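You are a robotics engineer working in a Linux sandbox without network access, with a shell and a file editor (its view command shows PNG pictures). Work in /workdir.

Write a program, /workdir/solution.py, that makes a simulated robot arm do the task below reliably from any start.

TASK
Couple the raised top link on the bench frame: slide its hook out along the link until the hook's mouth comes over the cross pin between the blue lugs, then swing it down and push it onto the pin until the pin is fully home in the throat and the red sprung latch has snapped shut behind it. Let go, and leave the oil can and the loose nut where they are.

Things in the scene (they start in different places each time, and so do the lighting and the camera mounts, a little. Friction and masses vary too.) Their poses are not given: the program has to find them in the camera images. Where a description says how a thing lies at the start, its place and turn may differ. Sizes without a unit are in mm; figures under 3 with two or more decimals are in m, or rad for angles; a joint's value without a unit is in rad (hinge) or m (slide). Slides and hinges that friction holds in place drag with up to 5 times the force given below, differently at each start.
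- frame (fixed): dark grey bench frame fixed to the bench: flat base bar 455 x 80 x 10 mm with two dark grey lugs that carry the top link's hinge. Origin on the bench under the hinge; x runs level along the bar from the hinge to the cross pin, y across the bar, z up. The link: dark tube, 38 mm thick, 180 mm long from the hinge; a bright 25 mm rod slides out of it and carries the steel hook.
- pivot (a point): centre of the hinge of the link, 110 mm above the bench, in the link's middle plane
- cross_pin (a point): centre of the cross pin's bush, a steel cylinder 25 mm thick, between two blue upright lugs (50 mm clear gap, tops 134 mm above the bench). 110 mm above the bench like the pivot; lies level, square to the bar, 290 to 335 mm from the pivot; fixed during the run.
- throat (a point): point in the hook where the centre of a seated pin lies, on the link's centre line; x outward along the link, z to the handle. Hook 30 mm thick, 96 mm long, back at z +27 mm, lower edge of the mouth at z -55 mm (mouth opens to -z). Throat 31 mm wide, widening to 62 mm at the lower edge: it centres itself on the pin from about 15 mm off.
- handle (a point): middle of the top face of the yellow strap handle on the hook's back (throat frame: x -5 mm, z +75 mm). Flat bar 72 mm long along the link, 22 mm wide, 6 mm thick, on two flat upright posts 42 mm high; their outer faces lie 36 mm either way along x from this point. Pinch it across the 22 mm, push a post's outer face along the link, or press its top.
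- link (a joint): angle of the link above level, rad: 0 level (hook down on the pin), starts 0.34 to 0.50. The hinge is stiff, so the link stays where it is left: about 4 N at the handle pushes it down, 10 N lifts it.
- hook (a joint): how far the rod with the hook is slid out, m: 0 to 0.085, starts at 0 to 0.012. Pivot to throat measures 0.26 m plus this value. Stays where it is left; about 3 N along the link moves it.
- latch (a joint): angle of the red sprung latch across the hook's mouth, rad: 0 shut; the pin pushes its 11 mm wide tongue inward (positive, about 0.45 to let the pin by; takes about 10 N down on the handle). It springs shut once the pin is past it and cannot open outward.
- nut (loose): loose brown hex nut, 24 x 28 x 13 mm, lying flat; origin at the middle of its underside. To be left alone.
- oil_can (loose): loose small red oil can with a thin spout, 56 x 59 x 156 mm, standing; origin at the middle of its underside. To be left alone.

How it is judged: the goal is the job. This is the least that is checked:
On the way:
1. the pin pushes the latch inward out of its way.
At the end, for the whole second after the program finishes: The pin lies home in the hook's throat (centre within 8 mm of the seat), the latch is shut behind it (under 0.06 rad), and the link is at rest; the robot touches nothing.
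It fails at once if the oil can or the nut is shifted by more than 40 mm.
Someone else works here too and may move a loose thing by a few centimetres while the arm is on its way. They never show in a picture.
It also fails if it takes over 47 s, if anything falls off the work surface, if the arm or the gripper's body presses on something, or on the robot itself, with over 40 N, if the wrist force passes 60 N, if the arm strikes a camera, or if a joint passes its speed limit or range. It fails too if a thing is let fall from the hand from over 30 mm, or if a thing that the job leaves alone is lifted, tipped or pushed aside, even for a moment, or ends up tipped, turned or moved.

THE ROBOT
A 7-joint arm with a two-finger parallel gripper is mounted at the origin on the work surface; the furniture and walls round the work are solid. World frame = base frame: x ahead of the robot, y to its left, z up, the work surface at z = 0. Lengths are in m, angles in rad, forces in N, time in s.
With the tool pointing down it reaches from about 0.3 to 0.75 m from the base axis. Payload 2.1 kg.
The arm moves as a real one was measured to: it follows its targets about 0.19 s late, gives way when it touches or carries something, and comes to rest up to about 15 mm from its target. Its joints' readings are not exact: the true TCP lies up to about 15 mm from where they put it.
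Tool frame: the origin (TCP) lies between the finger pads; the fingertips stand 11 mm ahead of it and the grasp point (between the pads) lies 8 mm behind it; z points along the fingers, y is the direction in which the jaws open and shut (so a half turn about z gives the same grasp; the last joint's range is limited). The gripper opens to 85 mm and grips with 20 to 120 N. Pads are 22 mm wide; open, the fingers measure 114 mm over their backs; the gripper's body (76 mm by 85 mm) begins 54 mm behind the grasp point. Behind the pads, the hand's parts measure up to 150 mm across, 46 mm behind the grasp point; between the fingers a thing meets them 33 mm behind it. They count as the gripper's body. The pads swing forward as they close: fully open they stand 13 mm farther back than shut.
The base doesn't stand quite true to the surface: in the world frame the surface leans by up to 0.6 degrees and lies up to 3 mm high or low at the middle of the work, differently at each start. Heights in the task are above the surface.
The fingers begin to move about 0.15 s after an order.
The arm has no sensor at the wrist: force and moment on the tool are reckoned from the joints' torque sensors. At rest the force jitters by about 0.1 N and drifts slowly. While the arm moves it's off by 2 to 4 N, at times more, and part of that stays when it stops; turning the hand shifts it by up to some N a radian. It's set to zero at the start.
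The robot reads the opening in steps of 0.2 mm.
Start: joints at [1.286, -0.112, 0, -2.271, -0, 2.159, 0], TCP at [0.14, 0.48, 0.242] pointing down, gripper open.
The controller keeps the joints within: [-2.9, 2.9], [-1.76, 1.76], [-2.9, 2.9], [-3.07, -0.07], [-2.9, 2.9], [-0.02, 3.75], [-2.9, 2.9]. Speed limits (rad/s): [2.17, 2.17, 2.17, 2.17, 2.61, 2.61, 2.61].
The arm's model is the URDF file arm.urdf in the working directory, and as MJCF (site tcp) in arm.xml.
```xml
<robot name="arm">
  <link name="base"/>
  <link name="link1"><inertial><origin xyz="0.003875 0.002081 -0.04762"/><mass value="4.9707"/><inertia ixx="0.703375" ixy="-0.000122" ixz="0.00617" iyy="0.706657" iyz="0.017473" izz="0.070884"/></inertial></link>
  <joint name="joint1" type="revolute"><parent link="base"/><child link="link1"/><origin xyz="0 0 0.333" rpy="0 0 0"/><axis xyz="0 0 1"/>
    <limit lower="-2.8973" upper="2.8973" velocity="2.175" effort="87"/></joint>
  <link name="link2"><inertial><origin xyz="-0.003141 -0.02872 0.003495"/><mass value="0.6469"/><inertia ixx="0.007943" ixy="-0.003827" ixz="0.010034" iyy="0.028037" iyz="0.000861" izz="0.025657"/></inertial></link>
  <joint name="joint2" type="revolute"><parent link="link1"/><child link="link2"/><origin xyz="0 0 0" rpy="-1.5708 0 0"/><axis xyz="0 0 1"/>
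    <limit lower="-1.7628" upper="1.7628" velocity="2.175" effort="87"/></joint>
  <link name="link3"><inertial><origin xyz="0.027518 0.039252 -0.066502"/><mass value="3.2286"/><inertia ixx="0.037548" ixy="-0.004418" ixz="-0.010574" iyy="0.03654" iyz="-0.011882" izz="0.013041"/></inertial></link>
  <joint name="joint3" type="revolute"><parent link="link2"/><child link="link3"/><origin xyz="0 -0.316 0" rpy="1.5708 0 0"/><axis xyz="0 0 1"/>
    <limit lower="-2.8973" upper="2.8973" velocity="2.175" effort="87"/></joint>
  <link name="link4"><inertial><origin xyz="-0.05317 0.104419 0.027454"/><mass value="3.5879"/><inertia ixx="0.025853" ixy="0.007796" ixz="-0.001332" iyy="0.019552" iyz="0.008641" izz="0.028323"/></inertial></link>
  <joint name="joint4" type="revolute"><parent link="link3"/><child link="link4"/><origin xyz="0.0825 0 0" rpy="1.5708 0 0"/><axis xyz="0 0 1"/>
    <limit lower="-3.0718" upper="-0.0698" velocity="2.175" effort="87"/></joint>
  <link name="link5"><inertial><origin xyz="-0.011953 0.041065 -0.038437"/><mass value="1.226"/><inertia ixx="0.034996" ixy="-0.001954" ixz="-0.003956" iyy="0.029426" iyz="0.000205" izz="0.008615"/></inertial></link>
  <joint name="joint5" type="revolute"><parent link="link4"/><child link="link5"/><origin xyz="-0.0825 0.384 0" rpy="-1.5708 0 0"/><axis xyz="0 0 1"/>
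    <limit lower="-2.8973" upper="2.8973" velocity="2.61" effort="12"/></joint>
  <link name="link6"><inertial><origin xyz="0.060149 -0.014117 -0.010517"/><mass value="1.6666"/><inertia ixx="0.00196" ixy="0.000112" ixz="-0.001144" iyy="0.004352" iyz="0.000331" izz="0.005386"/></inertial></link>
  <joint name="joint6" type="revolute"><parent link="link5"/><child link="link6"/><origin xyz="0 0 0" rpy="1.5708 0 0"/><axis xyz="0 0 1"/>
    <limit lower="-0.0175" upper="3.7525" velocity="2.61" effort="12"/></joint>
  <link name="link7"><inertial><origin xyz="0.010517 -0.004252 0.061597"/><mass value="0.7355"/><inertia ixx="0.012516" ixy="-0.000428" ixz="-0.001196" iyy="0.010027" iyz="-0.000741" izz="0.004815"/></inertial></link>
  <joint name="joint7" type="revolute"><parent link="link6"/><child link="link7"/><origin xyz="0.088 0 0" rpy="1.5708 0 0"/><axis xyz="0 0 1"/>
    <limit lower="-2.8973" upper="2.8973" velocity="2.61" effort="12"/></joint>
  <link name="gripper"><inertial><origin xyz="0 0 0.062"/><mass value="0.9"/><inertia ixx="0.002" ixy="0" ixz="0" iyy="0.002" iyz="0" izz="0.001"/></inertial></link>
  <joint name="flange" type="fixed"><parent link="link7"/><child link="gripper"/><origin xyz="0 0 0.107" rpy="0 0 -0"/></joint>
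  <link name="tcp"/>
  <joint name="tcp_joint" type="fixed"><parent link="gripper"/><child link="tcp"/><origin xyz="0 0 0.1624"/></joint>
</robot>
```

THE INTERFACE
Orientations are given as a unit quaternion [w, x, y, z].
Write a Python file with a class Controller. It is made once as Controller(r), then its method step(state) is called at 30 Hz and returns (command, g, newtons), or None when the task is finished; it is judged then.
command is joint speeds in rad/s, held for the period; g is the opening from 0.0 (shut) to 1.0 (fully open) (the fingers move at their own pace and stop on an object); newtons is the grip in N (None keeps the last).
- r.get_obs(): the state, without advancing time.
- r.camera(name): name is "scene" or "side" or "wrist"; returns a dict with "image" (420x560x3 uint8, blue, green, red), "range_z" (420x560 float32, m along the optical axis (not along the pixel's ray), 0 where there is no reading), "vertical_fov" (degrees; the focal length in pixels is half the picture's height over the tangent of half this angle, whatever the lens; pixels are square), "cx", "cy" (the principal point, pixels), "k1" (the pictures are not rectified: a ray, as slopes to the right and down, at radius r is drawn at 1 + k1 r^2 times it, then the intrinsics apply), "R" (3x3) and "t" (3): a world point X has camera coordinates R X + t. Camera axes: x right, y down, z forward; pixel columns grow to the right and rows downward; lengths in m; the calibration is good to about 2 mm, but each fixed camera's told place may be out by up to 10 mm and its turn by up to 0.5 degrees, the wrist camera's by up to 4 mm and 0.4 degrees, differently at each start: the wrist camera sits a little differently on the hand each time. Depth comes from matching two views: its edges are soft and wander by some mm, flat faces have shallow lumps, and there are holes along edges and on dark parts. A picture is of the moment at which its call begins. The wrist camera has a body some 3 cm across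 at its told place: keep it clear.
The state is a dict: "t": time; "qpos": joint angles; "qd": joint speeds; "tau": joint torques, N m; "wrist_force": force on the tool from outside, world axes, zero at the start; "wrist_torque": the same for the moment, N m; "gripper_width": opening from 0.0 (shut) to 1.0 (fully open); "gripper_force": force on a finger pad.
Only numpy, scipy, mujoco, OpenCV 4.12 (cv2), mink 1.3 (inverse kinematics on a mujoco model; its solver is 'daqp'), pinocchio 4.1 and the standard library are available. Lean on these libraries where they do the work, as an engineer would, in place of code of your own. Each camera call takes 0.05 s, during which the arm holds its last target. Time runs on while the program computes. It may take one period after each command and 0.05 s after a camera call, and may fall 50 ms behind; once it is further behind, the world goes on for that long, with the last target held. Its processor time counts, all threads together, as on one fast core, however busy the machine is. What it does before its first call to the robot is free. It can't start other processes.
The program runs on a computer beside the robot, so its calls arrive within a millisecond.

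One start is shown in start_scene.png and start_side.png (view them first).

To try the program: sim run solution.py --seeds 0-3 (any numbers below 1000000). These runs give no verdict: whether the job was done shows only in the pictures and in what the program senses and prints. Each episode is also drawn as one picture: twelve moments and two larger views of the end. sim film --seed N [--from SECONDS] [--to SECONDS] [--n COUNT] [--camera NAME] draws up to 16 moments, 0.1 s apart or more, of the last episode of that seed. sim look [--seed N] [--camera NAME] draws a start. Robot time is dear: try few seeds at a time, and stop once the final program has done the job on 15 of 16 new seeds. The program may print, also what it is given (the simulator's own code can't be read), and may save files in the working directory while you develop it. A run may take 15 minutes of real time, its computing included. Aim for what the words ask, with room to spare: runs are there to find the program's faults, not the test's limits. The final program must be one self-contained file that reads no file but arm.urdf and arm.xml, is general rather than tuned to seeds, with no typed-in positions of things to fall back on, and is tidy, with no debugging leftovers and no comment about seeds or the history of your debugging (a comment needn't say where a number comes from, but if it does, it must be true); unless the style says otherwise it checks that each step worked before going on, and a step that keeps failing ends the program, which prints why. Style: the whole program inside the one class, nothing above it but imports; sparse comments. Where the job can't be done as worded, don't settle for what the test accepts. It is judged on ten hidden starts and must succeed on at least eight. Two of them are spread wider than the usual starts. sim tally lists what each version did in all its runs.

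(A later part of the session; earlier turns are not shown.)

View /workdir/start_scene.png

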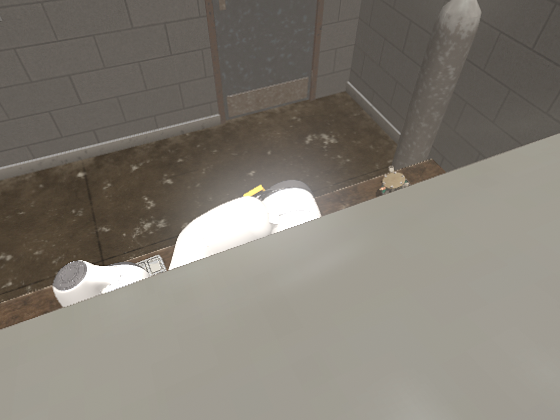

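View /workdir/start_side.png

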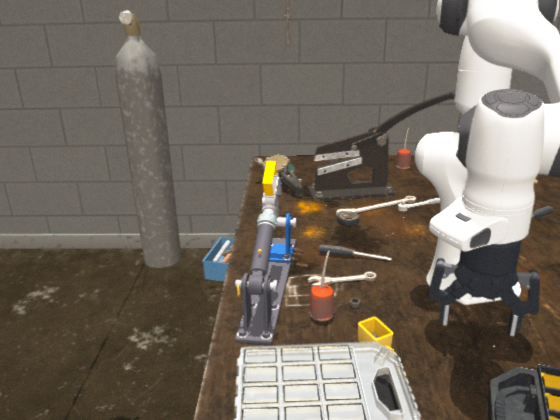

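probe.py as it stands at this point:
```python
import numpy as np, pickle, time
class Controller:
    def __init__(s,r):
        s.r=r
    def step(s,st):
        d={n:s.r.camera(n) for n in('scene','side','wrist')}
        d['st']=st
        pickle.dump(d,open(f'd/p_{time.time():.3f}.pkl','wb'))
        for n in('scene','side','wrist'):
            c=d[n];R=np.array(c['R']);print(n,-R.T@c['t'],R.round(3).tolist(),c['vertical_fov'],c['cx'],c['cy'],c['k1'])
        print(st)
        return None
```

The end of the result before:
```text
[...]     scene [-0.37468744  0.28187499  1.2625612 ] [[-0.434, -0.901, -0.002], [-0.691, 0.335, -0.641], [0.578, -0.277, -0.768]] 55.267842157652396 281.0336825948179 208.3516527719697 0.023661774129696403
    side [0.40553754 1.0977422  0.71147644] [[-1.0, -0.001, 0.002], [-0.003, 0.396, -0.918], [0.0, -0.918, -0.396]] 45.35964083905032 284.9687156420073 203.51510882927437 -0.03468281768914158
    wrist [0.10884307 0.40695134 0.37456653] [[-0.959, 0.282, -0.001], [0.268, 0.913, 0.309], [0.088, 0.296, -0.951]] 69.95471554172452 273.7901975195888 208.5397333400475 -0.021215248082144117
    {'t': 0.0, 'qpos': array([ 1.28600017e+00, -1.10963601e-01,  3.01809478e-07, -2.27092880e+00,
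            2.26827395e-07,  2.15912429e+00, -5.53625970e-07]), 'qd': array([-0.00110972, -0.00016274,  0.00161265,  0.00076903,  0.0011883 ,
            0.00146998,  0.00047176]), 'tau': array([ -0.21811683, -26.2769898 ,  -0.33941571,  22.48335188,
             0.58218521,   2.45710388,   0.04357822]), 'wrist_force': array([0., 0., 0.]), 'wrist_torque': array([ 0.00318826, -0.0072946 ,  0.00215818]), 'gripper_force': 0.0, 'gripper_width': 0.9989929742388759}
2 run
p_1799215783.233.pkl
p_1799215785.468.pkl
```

```bash
cd /workdir; cat > u.py <<'E'
import numpy as np,cv2,pickle,glob,mujoco
def cloud(c):
    z=c['range_z'];h,w=z.shape;f=h/2/np.tan(np.radians(c['vertical_fov'])/2)
    u,v=np.meshgrid(np.arange(w),np.arange(h));xd=(u-c['cx'])/f;yd=(v-c['cy'])/f;x,y=xd,yd
    for _ in range(5):
        k=1+c['k1']*(x*x+y*y);x=xd/k;y=yd/k
    return (np.dstack([x*z,y*z,z])-c['t'])@np.array(c['R'])
E
python -c "
from u import *
m=mujoco.MjModel.from_xml_path('arm.xml');D=mujoco.MjData(m)
for f in sorted(glob.glob('d/p_*')):
    d=pickle.load(open(f,'rb'));c=d['side'];P=cloud(c);h=cv2.cvtColor(c['image'],cv2.COLOR_BGR2HSV)
    for nm,M in(('y',(h[...,0]>18)&(h[...,0]<35)&(h[...,1]>150)&(h[...,2]>100)),('b',(h[...,0]>100)&(h[...,0]<120)&(h[...,1]>150)&(h[...,2]>60))):
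        n,l,s,_=cv2.connectedComponentsWithStats(M.astype('u1'))
        for i in range(1,n):
            k=(l==i)&(c['range_z']>0)
            if k.sum()>10: print(nm,s[i],k.sum(),np.median(P[k],0).round(3),P[k].std(0).round(3),np.median(h[k],0))
    D.qpos[:]=d['st']['qpos'];mujoco.mj_kinematics(m,D);R=D.site_xmat[0].reshape(3,3);p=D.site_xpos[0]
    w=d['wrist'];print(R.round(3),p,R.T@(-w['R'].T@w['t']-p),(w['R']@R).round(3))
"; python -c "import matplotlib"
```

```text
y [265 148  18  29 269] 139 [ 0.447 -0.25   0.26 ] [0.008 0.021 0.018] [ 23. 255. 215.]
y [348 327  36  33 725] 642 [0.235 0.225 0.027] [0.019 0.027 0.009] [ 22.  196.5 213. ]
y [530 380  30  18 347] 330 [-0.026  0.454  0.106] [0.012 0.005 0.006] [ 22. 206. 196.]
y [534 400  26  20 330] 324 [-0.006  0.499  0.106] [0.01  0.007 0.006] [ 22. 205. 198.]
b [275 195  30  41 511] 423 [ 0.4   -0.364  0.022] [0.025 0.021 0.031] [108. 177. 131.]
[[ 0.281  0.96  -0.   ]
 [ 0.96  -0.281 -0.001]
 [-0.001 -0.    -1.   ]] [0.14044118 0.47973973 0.24193737] [-0.07884676 -0.00987188 -0.13256492] [[ 0.001 -1.     0.001]
 [ 0.951  0.001 -0.31 ]
 [ 0.31   0.001  0.951]]
y [268 146  11  28 241] 92 [ 0.437 -0.255  0.247] [0.005 0.033 0.017] [ 23. 255. 227.]
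y [296 214  12   5  27] 27 [ 0.354 -0.455 -0.006] [0.011 0.013 0.003] [ 19. 235. 190.]
y [346 320  36  33 714] 606 [0.235 0.218 0.027] [0.02  0.026 0.008] [ 21. 200. 208.]
y [525 373  35  19 421] 419 [-0.03   0.448  0.106] [0.015 0.007 0.005] [ 21. 214. 202.]
y [529 392  31  21 403] 390 [-0.013  0.494  0.105] [0.013 0.006 0.006] [ 21. 213. 204.]
y [533 415  20   5  56] 56 [0.016 0.532 0.113] [0.008 0.002 0.003] [ 21.  213.  184.5]
b [274 190  16  42 212] 163 [ 0.418 -0.346  0.02 ] [0.013 0.027 0.024] [107. 174. 172.]
[[ 0.281  0.96  -0.   ]
 [ 0.96  -0.281 -0.001]
 [-0.001 -0.    -1.   ]] [0.14044171 0.47974063 0.24193174] [-0.07884676 -0.00987592 -0.13256846] [[ 0.001 -1.     0.001]
 [ 0.951  0.001 -0.31 ]
 [ 0.31   0.001  0.951]]
Traceback (most recent call last):
  File "<string>", line 1, in <module>
    import matplotlib
ModuleNotFoundError: No module named 'matplotlib'
```

```bash
cd /workdir; cat > probe.py <<'E'
import numpy as np, pickle, time, mujoco, mink
from scipy.spatial.transform import Rotation as Ro
class Controller:
    def __init__(s,r):
        s.r=r; s.m=mujoco.MjModel.from_xml_path('arm.xml'); s.c=mink.Configuration(s.m)
        s.T=mink.FrameTask('tcp','site',1.,.3); s.P=mink.PostureTask(s.m,[0,0,.02,0,0,0,0]); s.P.set_target(np.zeros(7))
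        s.g=s.run(); s.log=[]; s.views=[]
    def ik(s,p,R,q):
        s.c.update(q); s.T.set_target(mink.SE3.from_rotation_and_translation(mink.SO3.from_matrix(R),np.array(p)))
        for _ in range(40): s.c.integrate_inplace(mink.solve_ik(s.c,[s.T,s.P],1,'daqp',1e-3),1)
        return s.c.q.copy()
    def mv(s,q,T):
        q0=s.q.copy();n=int(T*30)
        for i in range(1,n+31):
            u=min(i/n,1);u=u**3*(10-15*u+6*u*u);qn=q0+(q-q0)*u;v=(qn-s.q)*30;s.q=qn
            yield v,1.,None
    def run(s):
        s.q=s.st['qpos'].copy(); side=s.r.camera('side')
        def R(yaw,tilt): return (Ro.from_euler('z',yaw)*Ro.from_euler('y',-tilt)*Ro.from_euler('x',np.pi)).as_matrix()
        yield from s.mv(s.ik([.14,.46,.4],R(1.286,0),s.q),1)
        for p,r,T in(([.34,-.17,.38],R(0,.5),2.5),([.31,-.24,.28],R(0,.7),1.5),([.34,-.24,.42],R(0,.3),1.5),([.44,-.22,.42],R(-1.57,0),2),([.44,-.30,.42],R(1.57,0),3)):
            q=s.ik(p,r,s.q);print(q.round(2))
            yield from s.mv(q,T)
            s.views.append((s.r.camera('wrist'),s.st,s.r.camera('side')))
            print((s.st['qpos']-s.q).round(4),s.st['wrist_force'].round(1))
        pickle.dump((side,s.views,s.log),open(f'd/v_{time.time():.0f}.pkl','wb'))
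    def step(s,st):
        s.st=st;o=next(s.g,None);s.log.append((st,s.q.copy()));return o
E
sim run probe.py --seeds 0; python -c "
from u import *
_,V,L=pickle.load(open(sorted(glob.glob('d/v_*'))[-1],'rb'))
rows=[np.hstack([c['image'],cv2.applyColorMap((c['range_z']/.7*255).clip(0,255).astype('u1'),cv2.COLORMAP_TURBO),s['image']]) for c,_,s in V]
cv2.imwrite('m.png',np.vstack(rows))"
```

View /workdir/m.png

```text
seed 0: ran (19.35 s)
  peaks (forces smoothed over 0.04 s; joint_speed as a share of its limit): {'wrist_N': 1.68, 'joint_speed': 0.76}
  printed:
    [-0.55 -0.93 -0.05 -2.72  0.29  2.2  -0.71]
    [ 0.0097  0.018  -0.0101  0.0154 -0.0233 -0.0199  0.0203] [ 1.4 -3.   0.8]
    [-0.86 -0.8  -0.01 -2.93  0.85  2.43 -1.45]
    [ 0.0051  0.0023 -0.011   0.0054 -0.0263 -0.0175  0.0256] [ 4.3 -2.4  1.1]
    [-0.73 -0.64  0.   -2.37  0.21  1.94 -0.78]
    [-0.0126 -0.0097  0.0023 -0.0247  0.0227  0.0231 -0.0282] [ 2.4 -2.2  1.5]
    [-0.47 -0.22  0.   -1.92  0.    1.71  1.11]
    [-0.0137 -0.0116  0.0058 -0.0274  0.0196  0.0245 -0.0213] [-2.5 -8.3 -0.8]
    [-0.6  -0.09 -0.   -1.79 -0.    1.7  -2.17]
    [ 0.0007 -0.0133  0.0026 -0.0294  0.0137  0.0257  0.0179] [-2.4  0.2 -0.8]
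seed 0 drawn, picture: /workdir/pics/film_3_0.png
1 run
```

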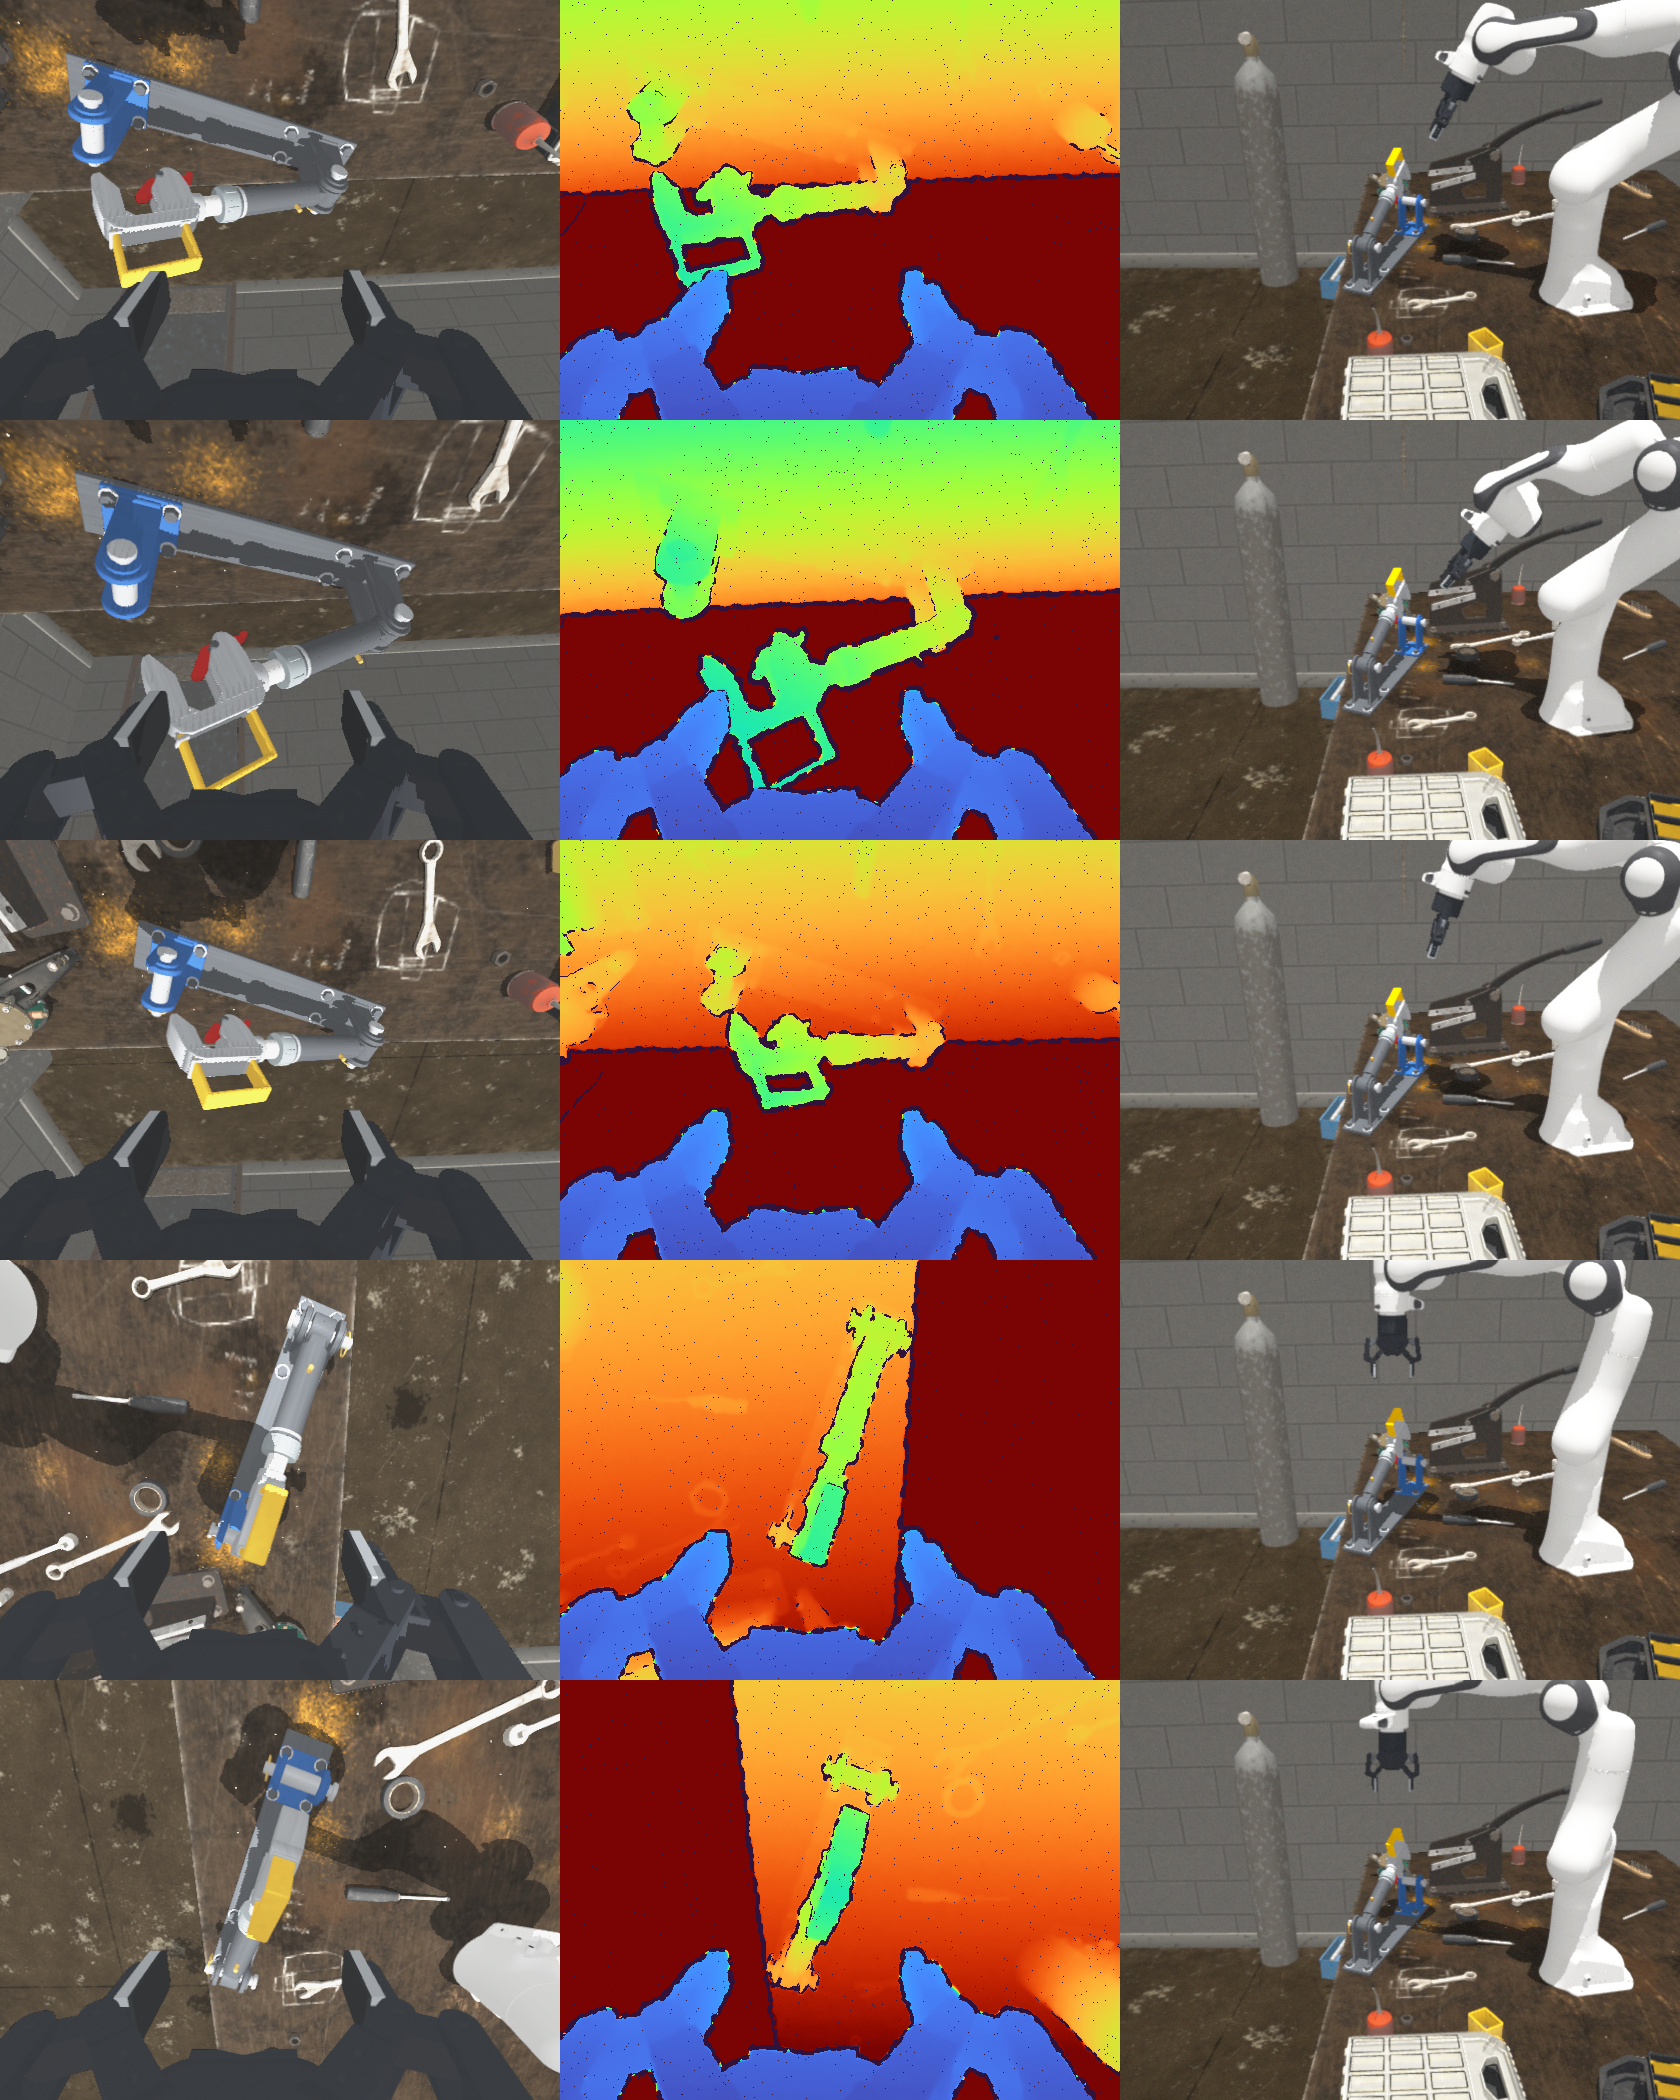

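```bash
cd /workdir; cat > ortho.py <<'E'
from u import *
_,V,L=pickle.load(open(sorted(glob.glob('d/v_*'))[-1],'rb'))
rows=[]
for c,st,_ in V:
    P=cloud(c);ok=c['range_z']>.2;p=P[ok];col=c['image'][ok]
    b=p[(abs(p[:,2])<.03)&(p[:,0]<.5)]
    for t in(.01,.005,.003,.003):
        A=np.c_[b[:,:2]-[.44,-.2],np.ones(len(b))];w=np.linalg.lstsq(A,b[:,2],rcond=None)[0];b=b[abs(A@w-b[:,2])<t]
    print(w)
    a=-1.57-.25;ex=np.array([np.cos(a),np.sin(a),0]);ey=np.array([-ex[1],ex[0],0]);q=np.c_[(p-[.5,-.02,0])@ex,(p-[.5,-.02,0])@ey,p[:,2]]
    k=(abs(q[:,1])<.08)&(q[:,2]>-.02);q=q[k];col=col[k]
    S=1600
    def dr(u,v,d,H):
        im=np.full((H,850,3),(60,90,60),'u1');o=np.argsort(d)
        for i in o: cv2.circle(im,(int(u[i]),int(v[i])),1,col[i].tolist(),-1)
        return im
    rows.append(np.hstack([dr((q[:,0]+.08)*S,(.32-q[:,2])*S,q[:,1],540),dr((q[:,0]+.08)*S,(.16-q[:,1])*S,q[:,2],540)]))
cv2.imwrite('m.png',np.vstack([rows[i] for i in(0,1,3,4)]))
E
python ortho.py
```

View /workdir/m.png

```text
[ 0.00121899 -0.03378299  0.01215638]
[-0.00820201 -0.03161627  0.00740487]
[-0.00465693 -0.03361009  0.00864323]
[-0.00191911 -0.02567998  0.01044538]
[ 0.00719788 -0.02611954  0.00849178]
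```

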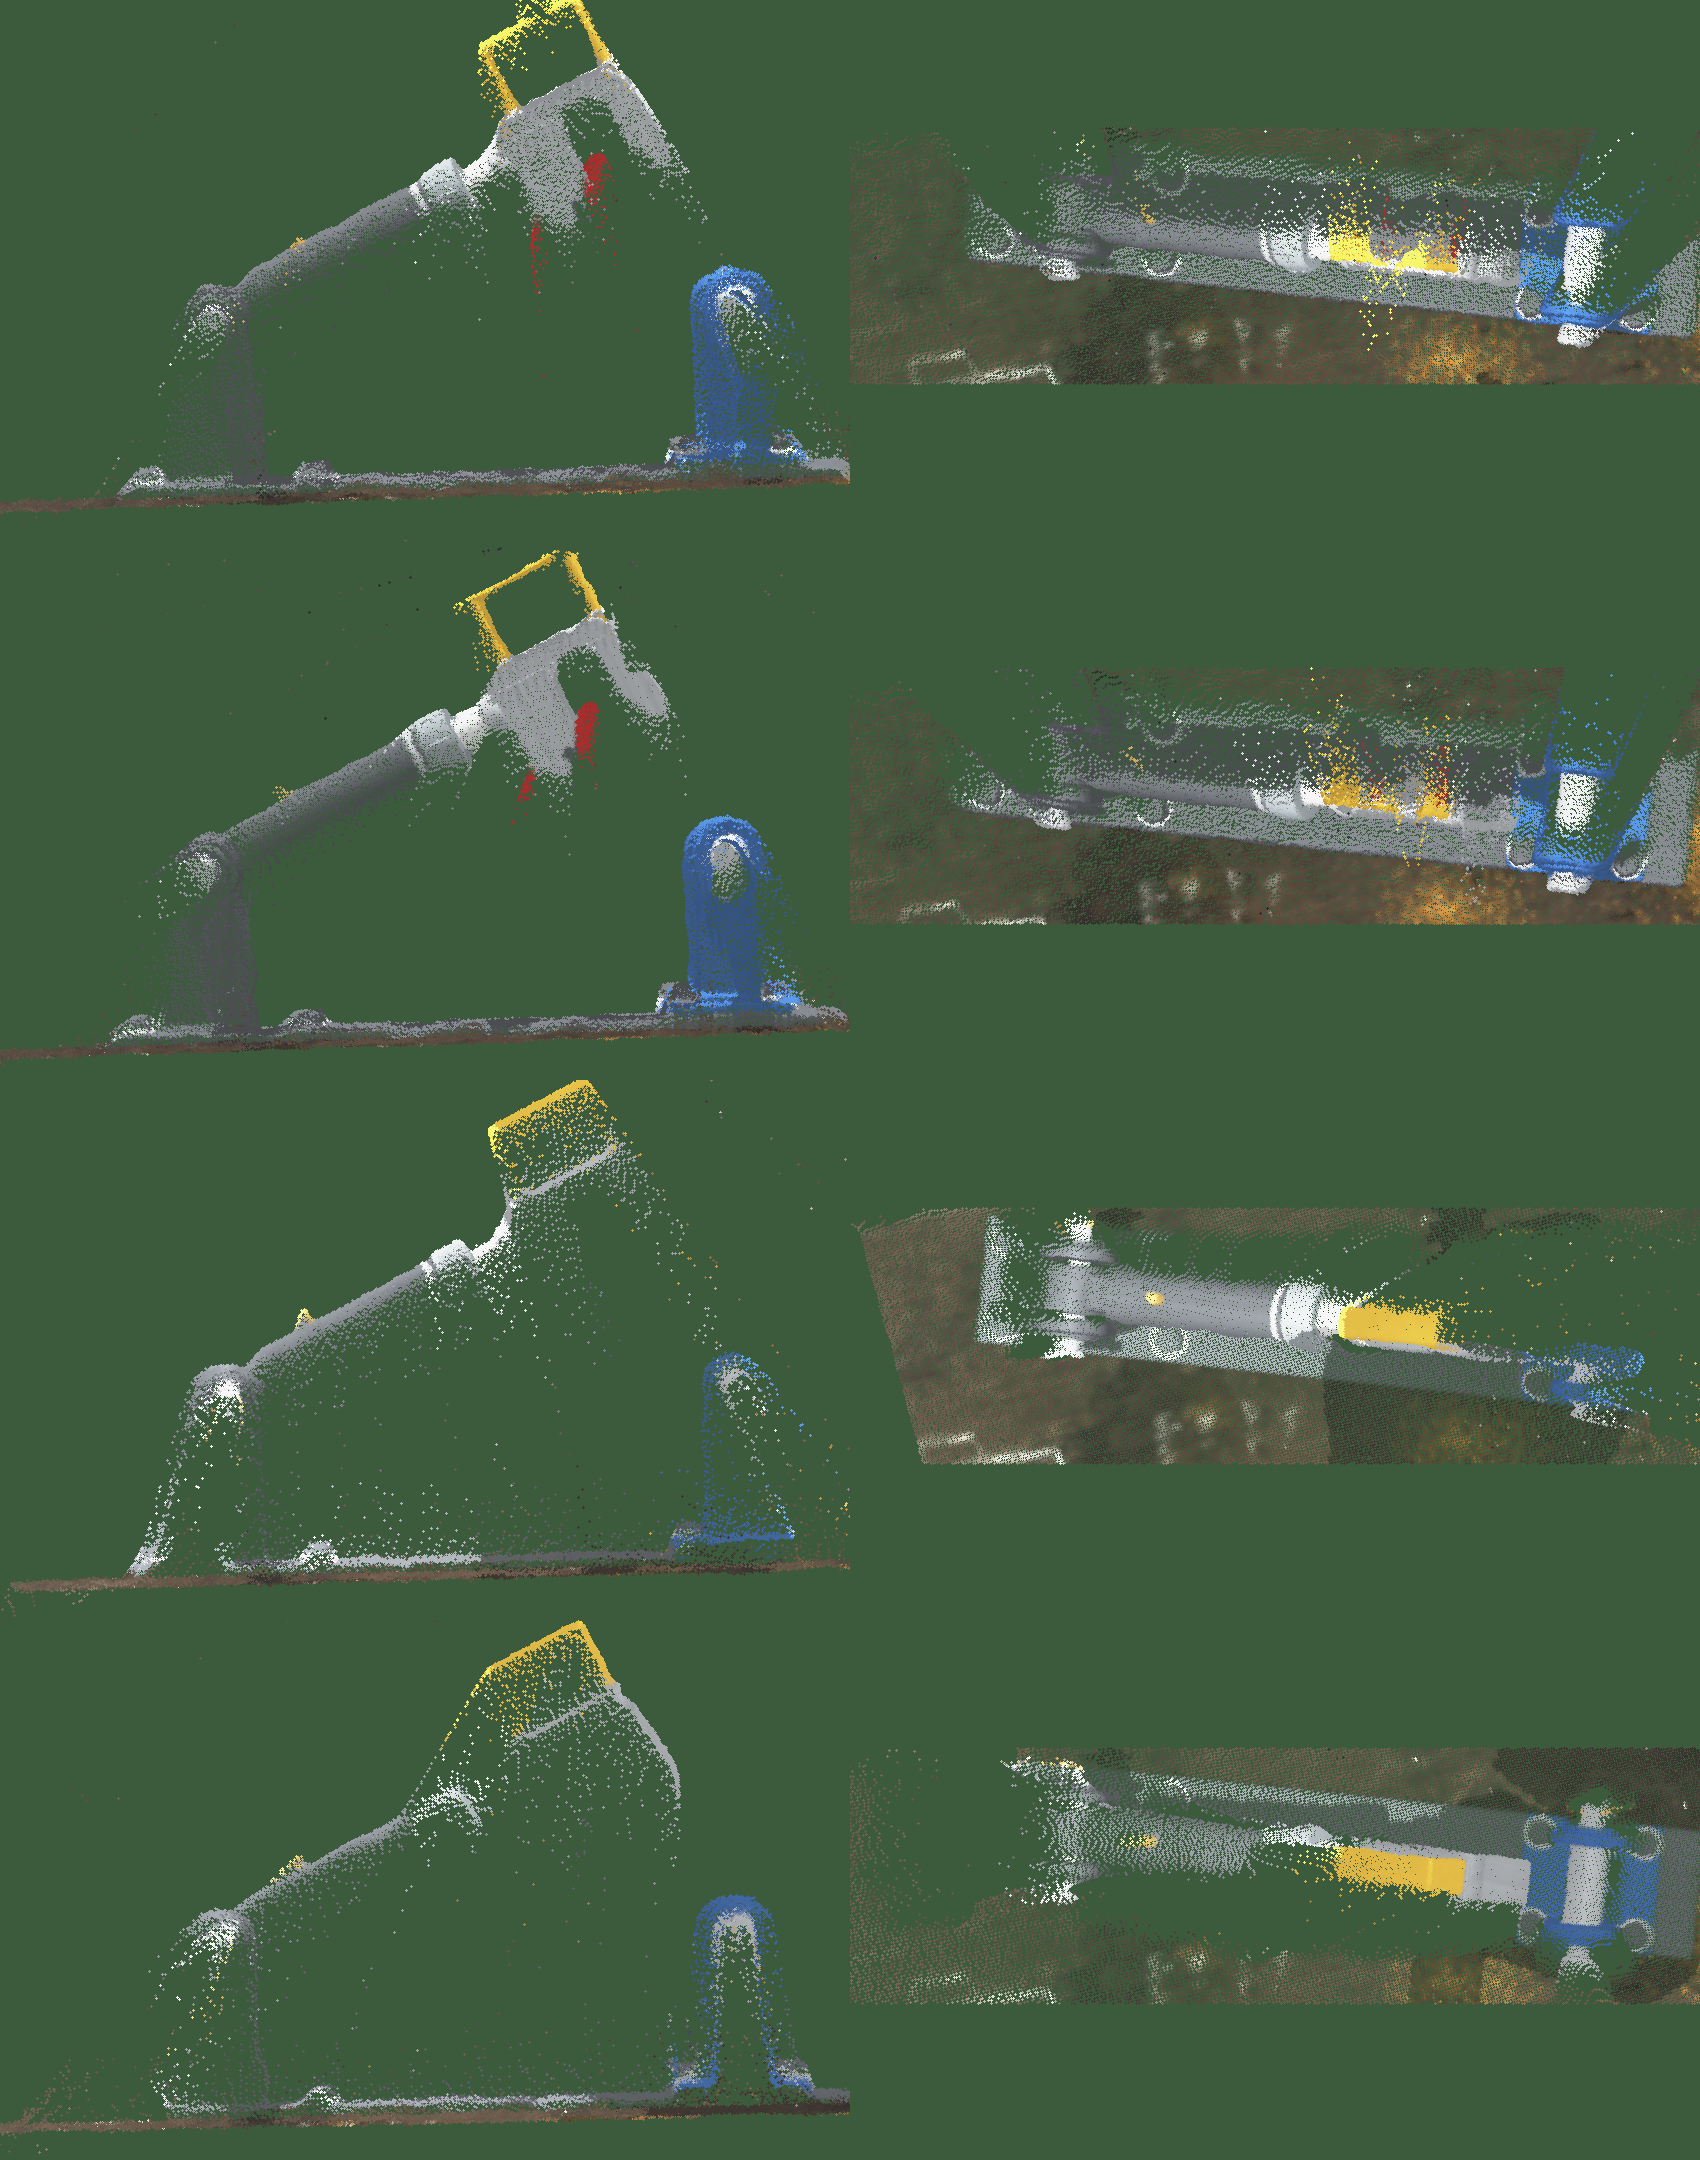

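```bash
cd /workdir; cat > solution.py <<'E'
import cv2
import mink
import mujoco
import numpy as np
from scipy.optimize import least_squares
from scipy.spatial.transform import Rotation


class Controller:
    DT = 1 / 30
    AXIS_HEIGHT = 0.110
    THROAT = 0.260
    HANDLE = np.array([-0.005, 0.0, 0.075])
    OTHER, YELLOW, BLUE, RED = range(4)

    class Failure(Exception):
        pass

    # ---- perception ----

    def cloud(self, name):
        """World points of one picture, without soft depth edges, and their colour classes."""
        cam = self.robot.camera(name)
        depth = cam["range_z"]
        focal = depth.shape[0] / 2 / np.tan(np.radians(cam["vertical_fov"]) / 2)
        step = cv2.morphologyEx(cv2.medianBlur(depth, 3), cv2.MORPH_GRADIENT, np.ones((3, 3)))
        rows, cols = np.nonzero((depth > 0.05) & (depth < 2.0) & (step < 9 * depth / focal))
        lens = np.array([[focal, 0, cam["cx"]], [0, focal, cam["cy"]], [0, 0, 1]])
        pixels = np.c_[cols, rows].astype(np.float32)[:, None]
        rays = cv2.undistortPoints(pixels, lens, np.array([cam["k1"], 0, 0, 0]))[:, 0]
        points = (np.c_[rays, np.ones(len(rays))] * depth[rows, cols, None] - cam["t"]) @ cam["R"]
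        hue, sat, val = cv2.cvtColor(cam["image"], cv2.COLOR_BGR2HSV)[rows, cols].T
        colour = np.select([(hue > 16) & (hue < 36) & (sat > 110) & (val > 90),
                            (hue > 98) & (hue < 122) & (sat > 110) & (val > 40),
                            ((hue < 6) | (hue > 172)) & (sat > 140) & (val > 50)],
                           [self.YELLOW, self.BLUE, self.RED], self.OTHER)
        return points, colour

    def bench(self, points, near):
        """Origin and axes of the bench's plane as this picture shows it."""
        low = points[::7]
        low = low[(abs(low[:, 2]) < 0.05) & (np.linalg.norm(low[:, :2] - near[:2], axis=1) < 0.4)]
        if len(low) < 300:
            raise self.Failure("the bench is not in view")
        terms = np.c_[low[:, :2] - near[:2], np.ones(len(low))]
        keep = np.ones(len(low), bool)
        for band in (0.02, 0.01, 0.006, 0.004, 0.003, 0.003, 0.003):
            plane = np.linalg.lstsq(terms[keep], low[keep, 2], rcond=None)[0]
            keep = abs(terms @ plane - low[:, 2]) < band
        return np.r_[near[:2], plane[2]], Rotation.from_rotvec([plane[1], -plane[0], 0]).as_matrix()

    @staticmethod
    def turn(axis, angle):
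        return Rotation.from_rotvec(np.eye(3)["xyz".index(axis)] * angle).as_matrix()

    @staticmethod
    def solid(*gaps):
        """Signed distance to the intersection of mutually square slabs or discs."""
        gaps = np.array(gaps)
        return np.sqrt((np.maximum(gaps, 0) ** 2).sum(0)) + np.minimum(gaps.max(0), 0)

    def misfit(self, p, colour, span, angle, slide):
        """Distance from points, given about the pivot in the frame's axes, to the mechanism."""
        x, y, z = p[:, 0], abs(p[:, 1]), p[:, 2]
        along = x * np.cos(angle) + z * np.sin(angle)
        up = z * np.cos(angle) - x * np.sin(angle)
        out = along - self.THROAT - slide
        off_axis = np.hypot(y, up)
        mid = abs(out - self.HANDLE[0])
        strap = np.minimum(self.solid(mid - 0.036, y - 0.011, abs(up - 0.072) - 0.003),
                           self.solid(abs(mid - 0.033) - 0.003, y - 0.011, abs(up - 0.048) - 0.021))
        lugs = self.solid(np.hypot(x - span, np.maximum(z, 0)) - 0.024, abs(y - 0.030) - 0.005)
        steel = np.min([
            self.solid(np.hypot(x - span, z) - 0.0125, y - 0.025),
            self.solid(np.hypot(x, z) - 0.022, y - 0.030),
            self.solid(off_axis - 0.019, abs(along - 0.09) - 0.09),
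            self.solid(off_axis - 0.0125, 0.18 - along, out + 0.045),
            self.solid(abs(out + 0.005) - 0.048, y - 0.015, abs(up + 0.014) - 0.041)], axis=0)
        return np.select([colour == self.YELLOW, colour == self.BLUE], [strap, lugs], steel)
E
cat > t1.py <<'E'
from u import *
from solution import *
import time
_,V,L=pickle.load(open(sorted(glob.glob('d/v_*'))[0],'rb'))
C=Controller()
class R: pass
C.robot=R()
rows=[]
for c,st,_ in V:
    C.robot.camera=lambda n:c
    t=time.time();P,col=C.cloud('w');o,B=C.bench(P,np.array([.44,-.2,0]));t1=time.time()
    p=(P-o)@B
    def loc(v,p): return (p-[v[0],v[1],.11])@C.turn('z',v[2])
    v=np.array([.075,.13,-1.92,.32,.45,.005])
    for gate,sc in((.04,.01),(.01,.002)):
        k=np.nonzero((p[:,2]>.05)&(abs(loc(v,p)[:,1])<.07))[0];k=k[abs(C.misfit(loc(v,p[k]),col[k],*v[3:]))<gate];k=k[::len(k)//1500+1]
        s=least_squares(lambda v:C.misfit(loc(v,p[k]),col[k],*v[3:]),v,loss='cauchy',f_scale=sc,x_scale=[1,1,4,1,4,1],ftol=1e-4);v=s.x
    print(v.round(4),len(k),np.median(abs(s.fun)).round(4),t1-t,time.time()-t1,s.nfev)
    q=loc(v,p);k=(abs(q[:,1])<.06)&(q[:,2]>-.105);q=q[k];cl=col[k];res=C.misfit(q,cl,*v[3:])
    ql=q@C.turn('y',-v[4])
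    S=2000
    cc=cv2.applyColorMap(((res/.005+1)*127).clip(0,255).astype('u1')[:,None],cv2.COLORMAP_JET)[:,0];cc[cl==3]=(255,0,255)
    def dr(u,w,d,H,w0):
        im=np.full((H,900,3),255,'u1');o=np.argsort(d)
        for i in o: cv2.circle(im,(int((u[i]+.06)*S),int((w0-w[i])*S)),1,cc[i].tolist(),-1)
        for g in np.arange(-.2,.4,.02):
            cv2.line(im,(int((g+.06)*S),0),(int((g+.06)*S),H),(0,0,0) if abs(g*10-round(g*10))<.01 else(190,190,190));cv2.line(im,(0,int((w0-g)*S)),(900,int((w0-g)*S)),(0,0,0) if abs(g*10-round(g*10))<.01 else(190,190,190))
        return im
    k=q[:,2]<-.06;cc[k]=200
    rows.append(np.hstack([dr(ql[:,0],ql[:,2],q[:,1]*-1,520,.09),dr(q[:,0],q[:,1],q[:,2],520,.12)]))
cv2.imwrite('m.png',np.vstack([rows[i] for i in(0,1,3,4)]))
E
OMP_NUM_THREADS=1 python t1.py
```

View /workdir/m.png

```text
[ 0.075   0.1142 -1.9277  0.3242  0.4606  0.0041] 1391 0.0008 0.778007984161377 0.45565199851989746 5
[ 0.0698  0.1219 -1.9206  0.3266  0.459   0.0046] 1496 0.0009 0.31470704078674316 0.07866978645324707 4
[ 0.0721  0.1137 -1.9266  0.3269  0.456   0.0055] 1387 0.0008 0.301239013671875 0.07675409317016602 4
[ 7.3500e-02  1.1000e-01 -1.9427e+00  3.2500e-01  4.5890e-01  1.3000e-03] 1353 0.0008 0.36508941650390625 0.15102791786193848 7
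[ 0.0724  0.1163 -1.9268  0.3247  0.4776  0.0045] 1356 0.0014 0.2293868064880371 0.14174866676330566 13
```

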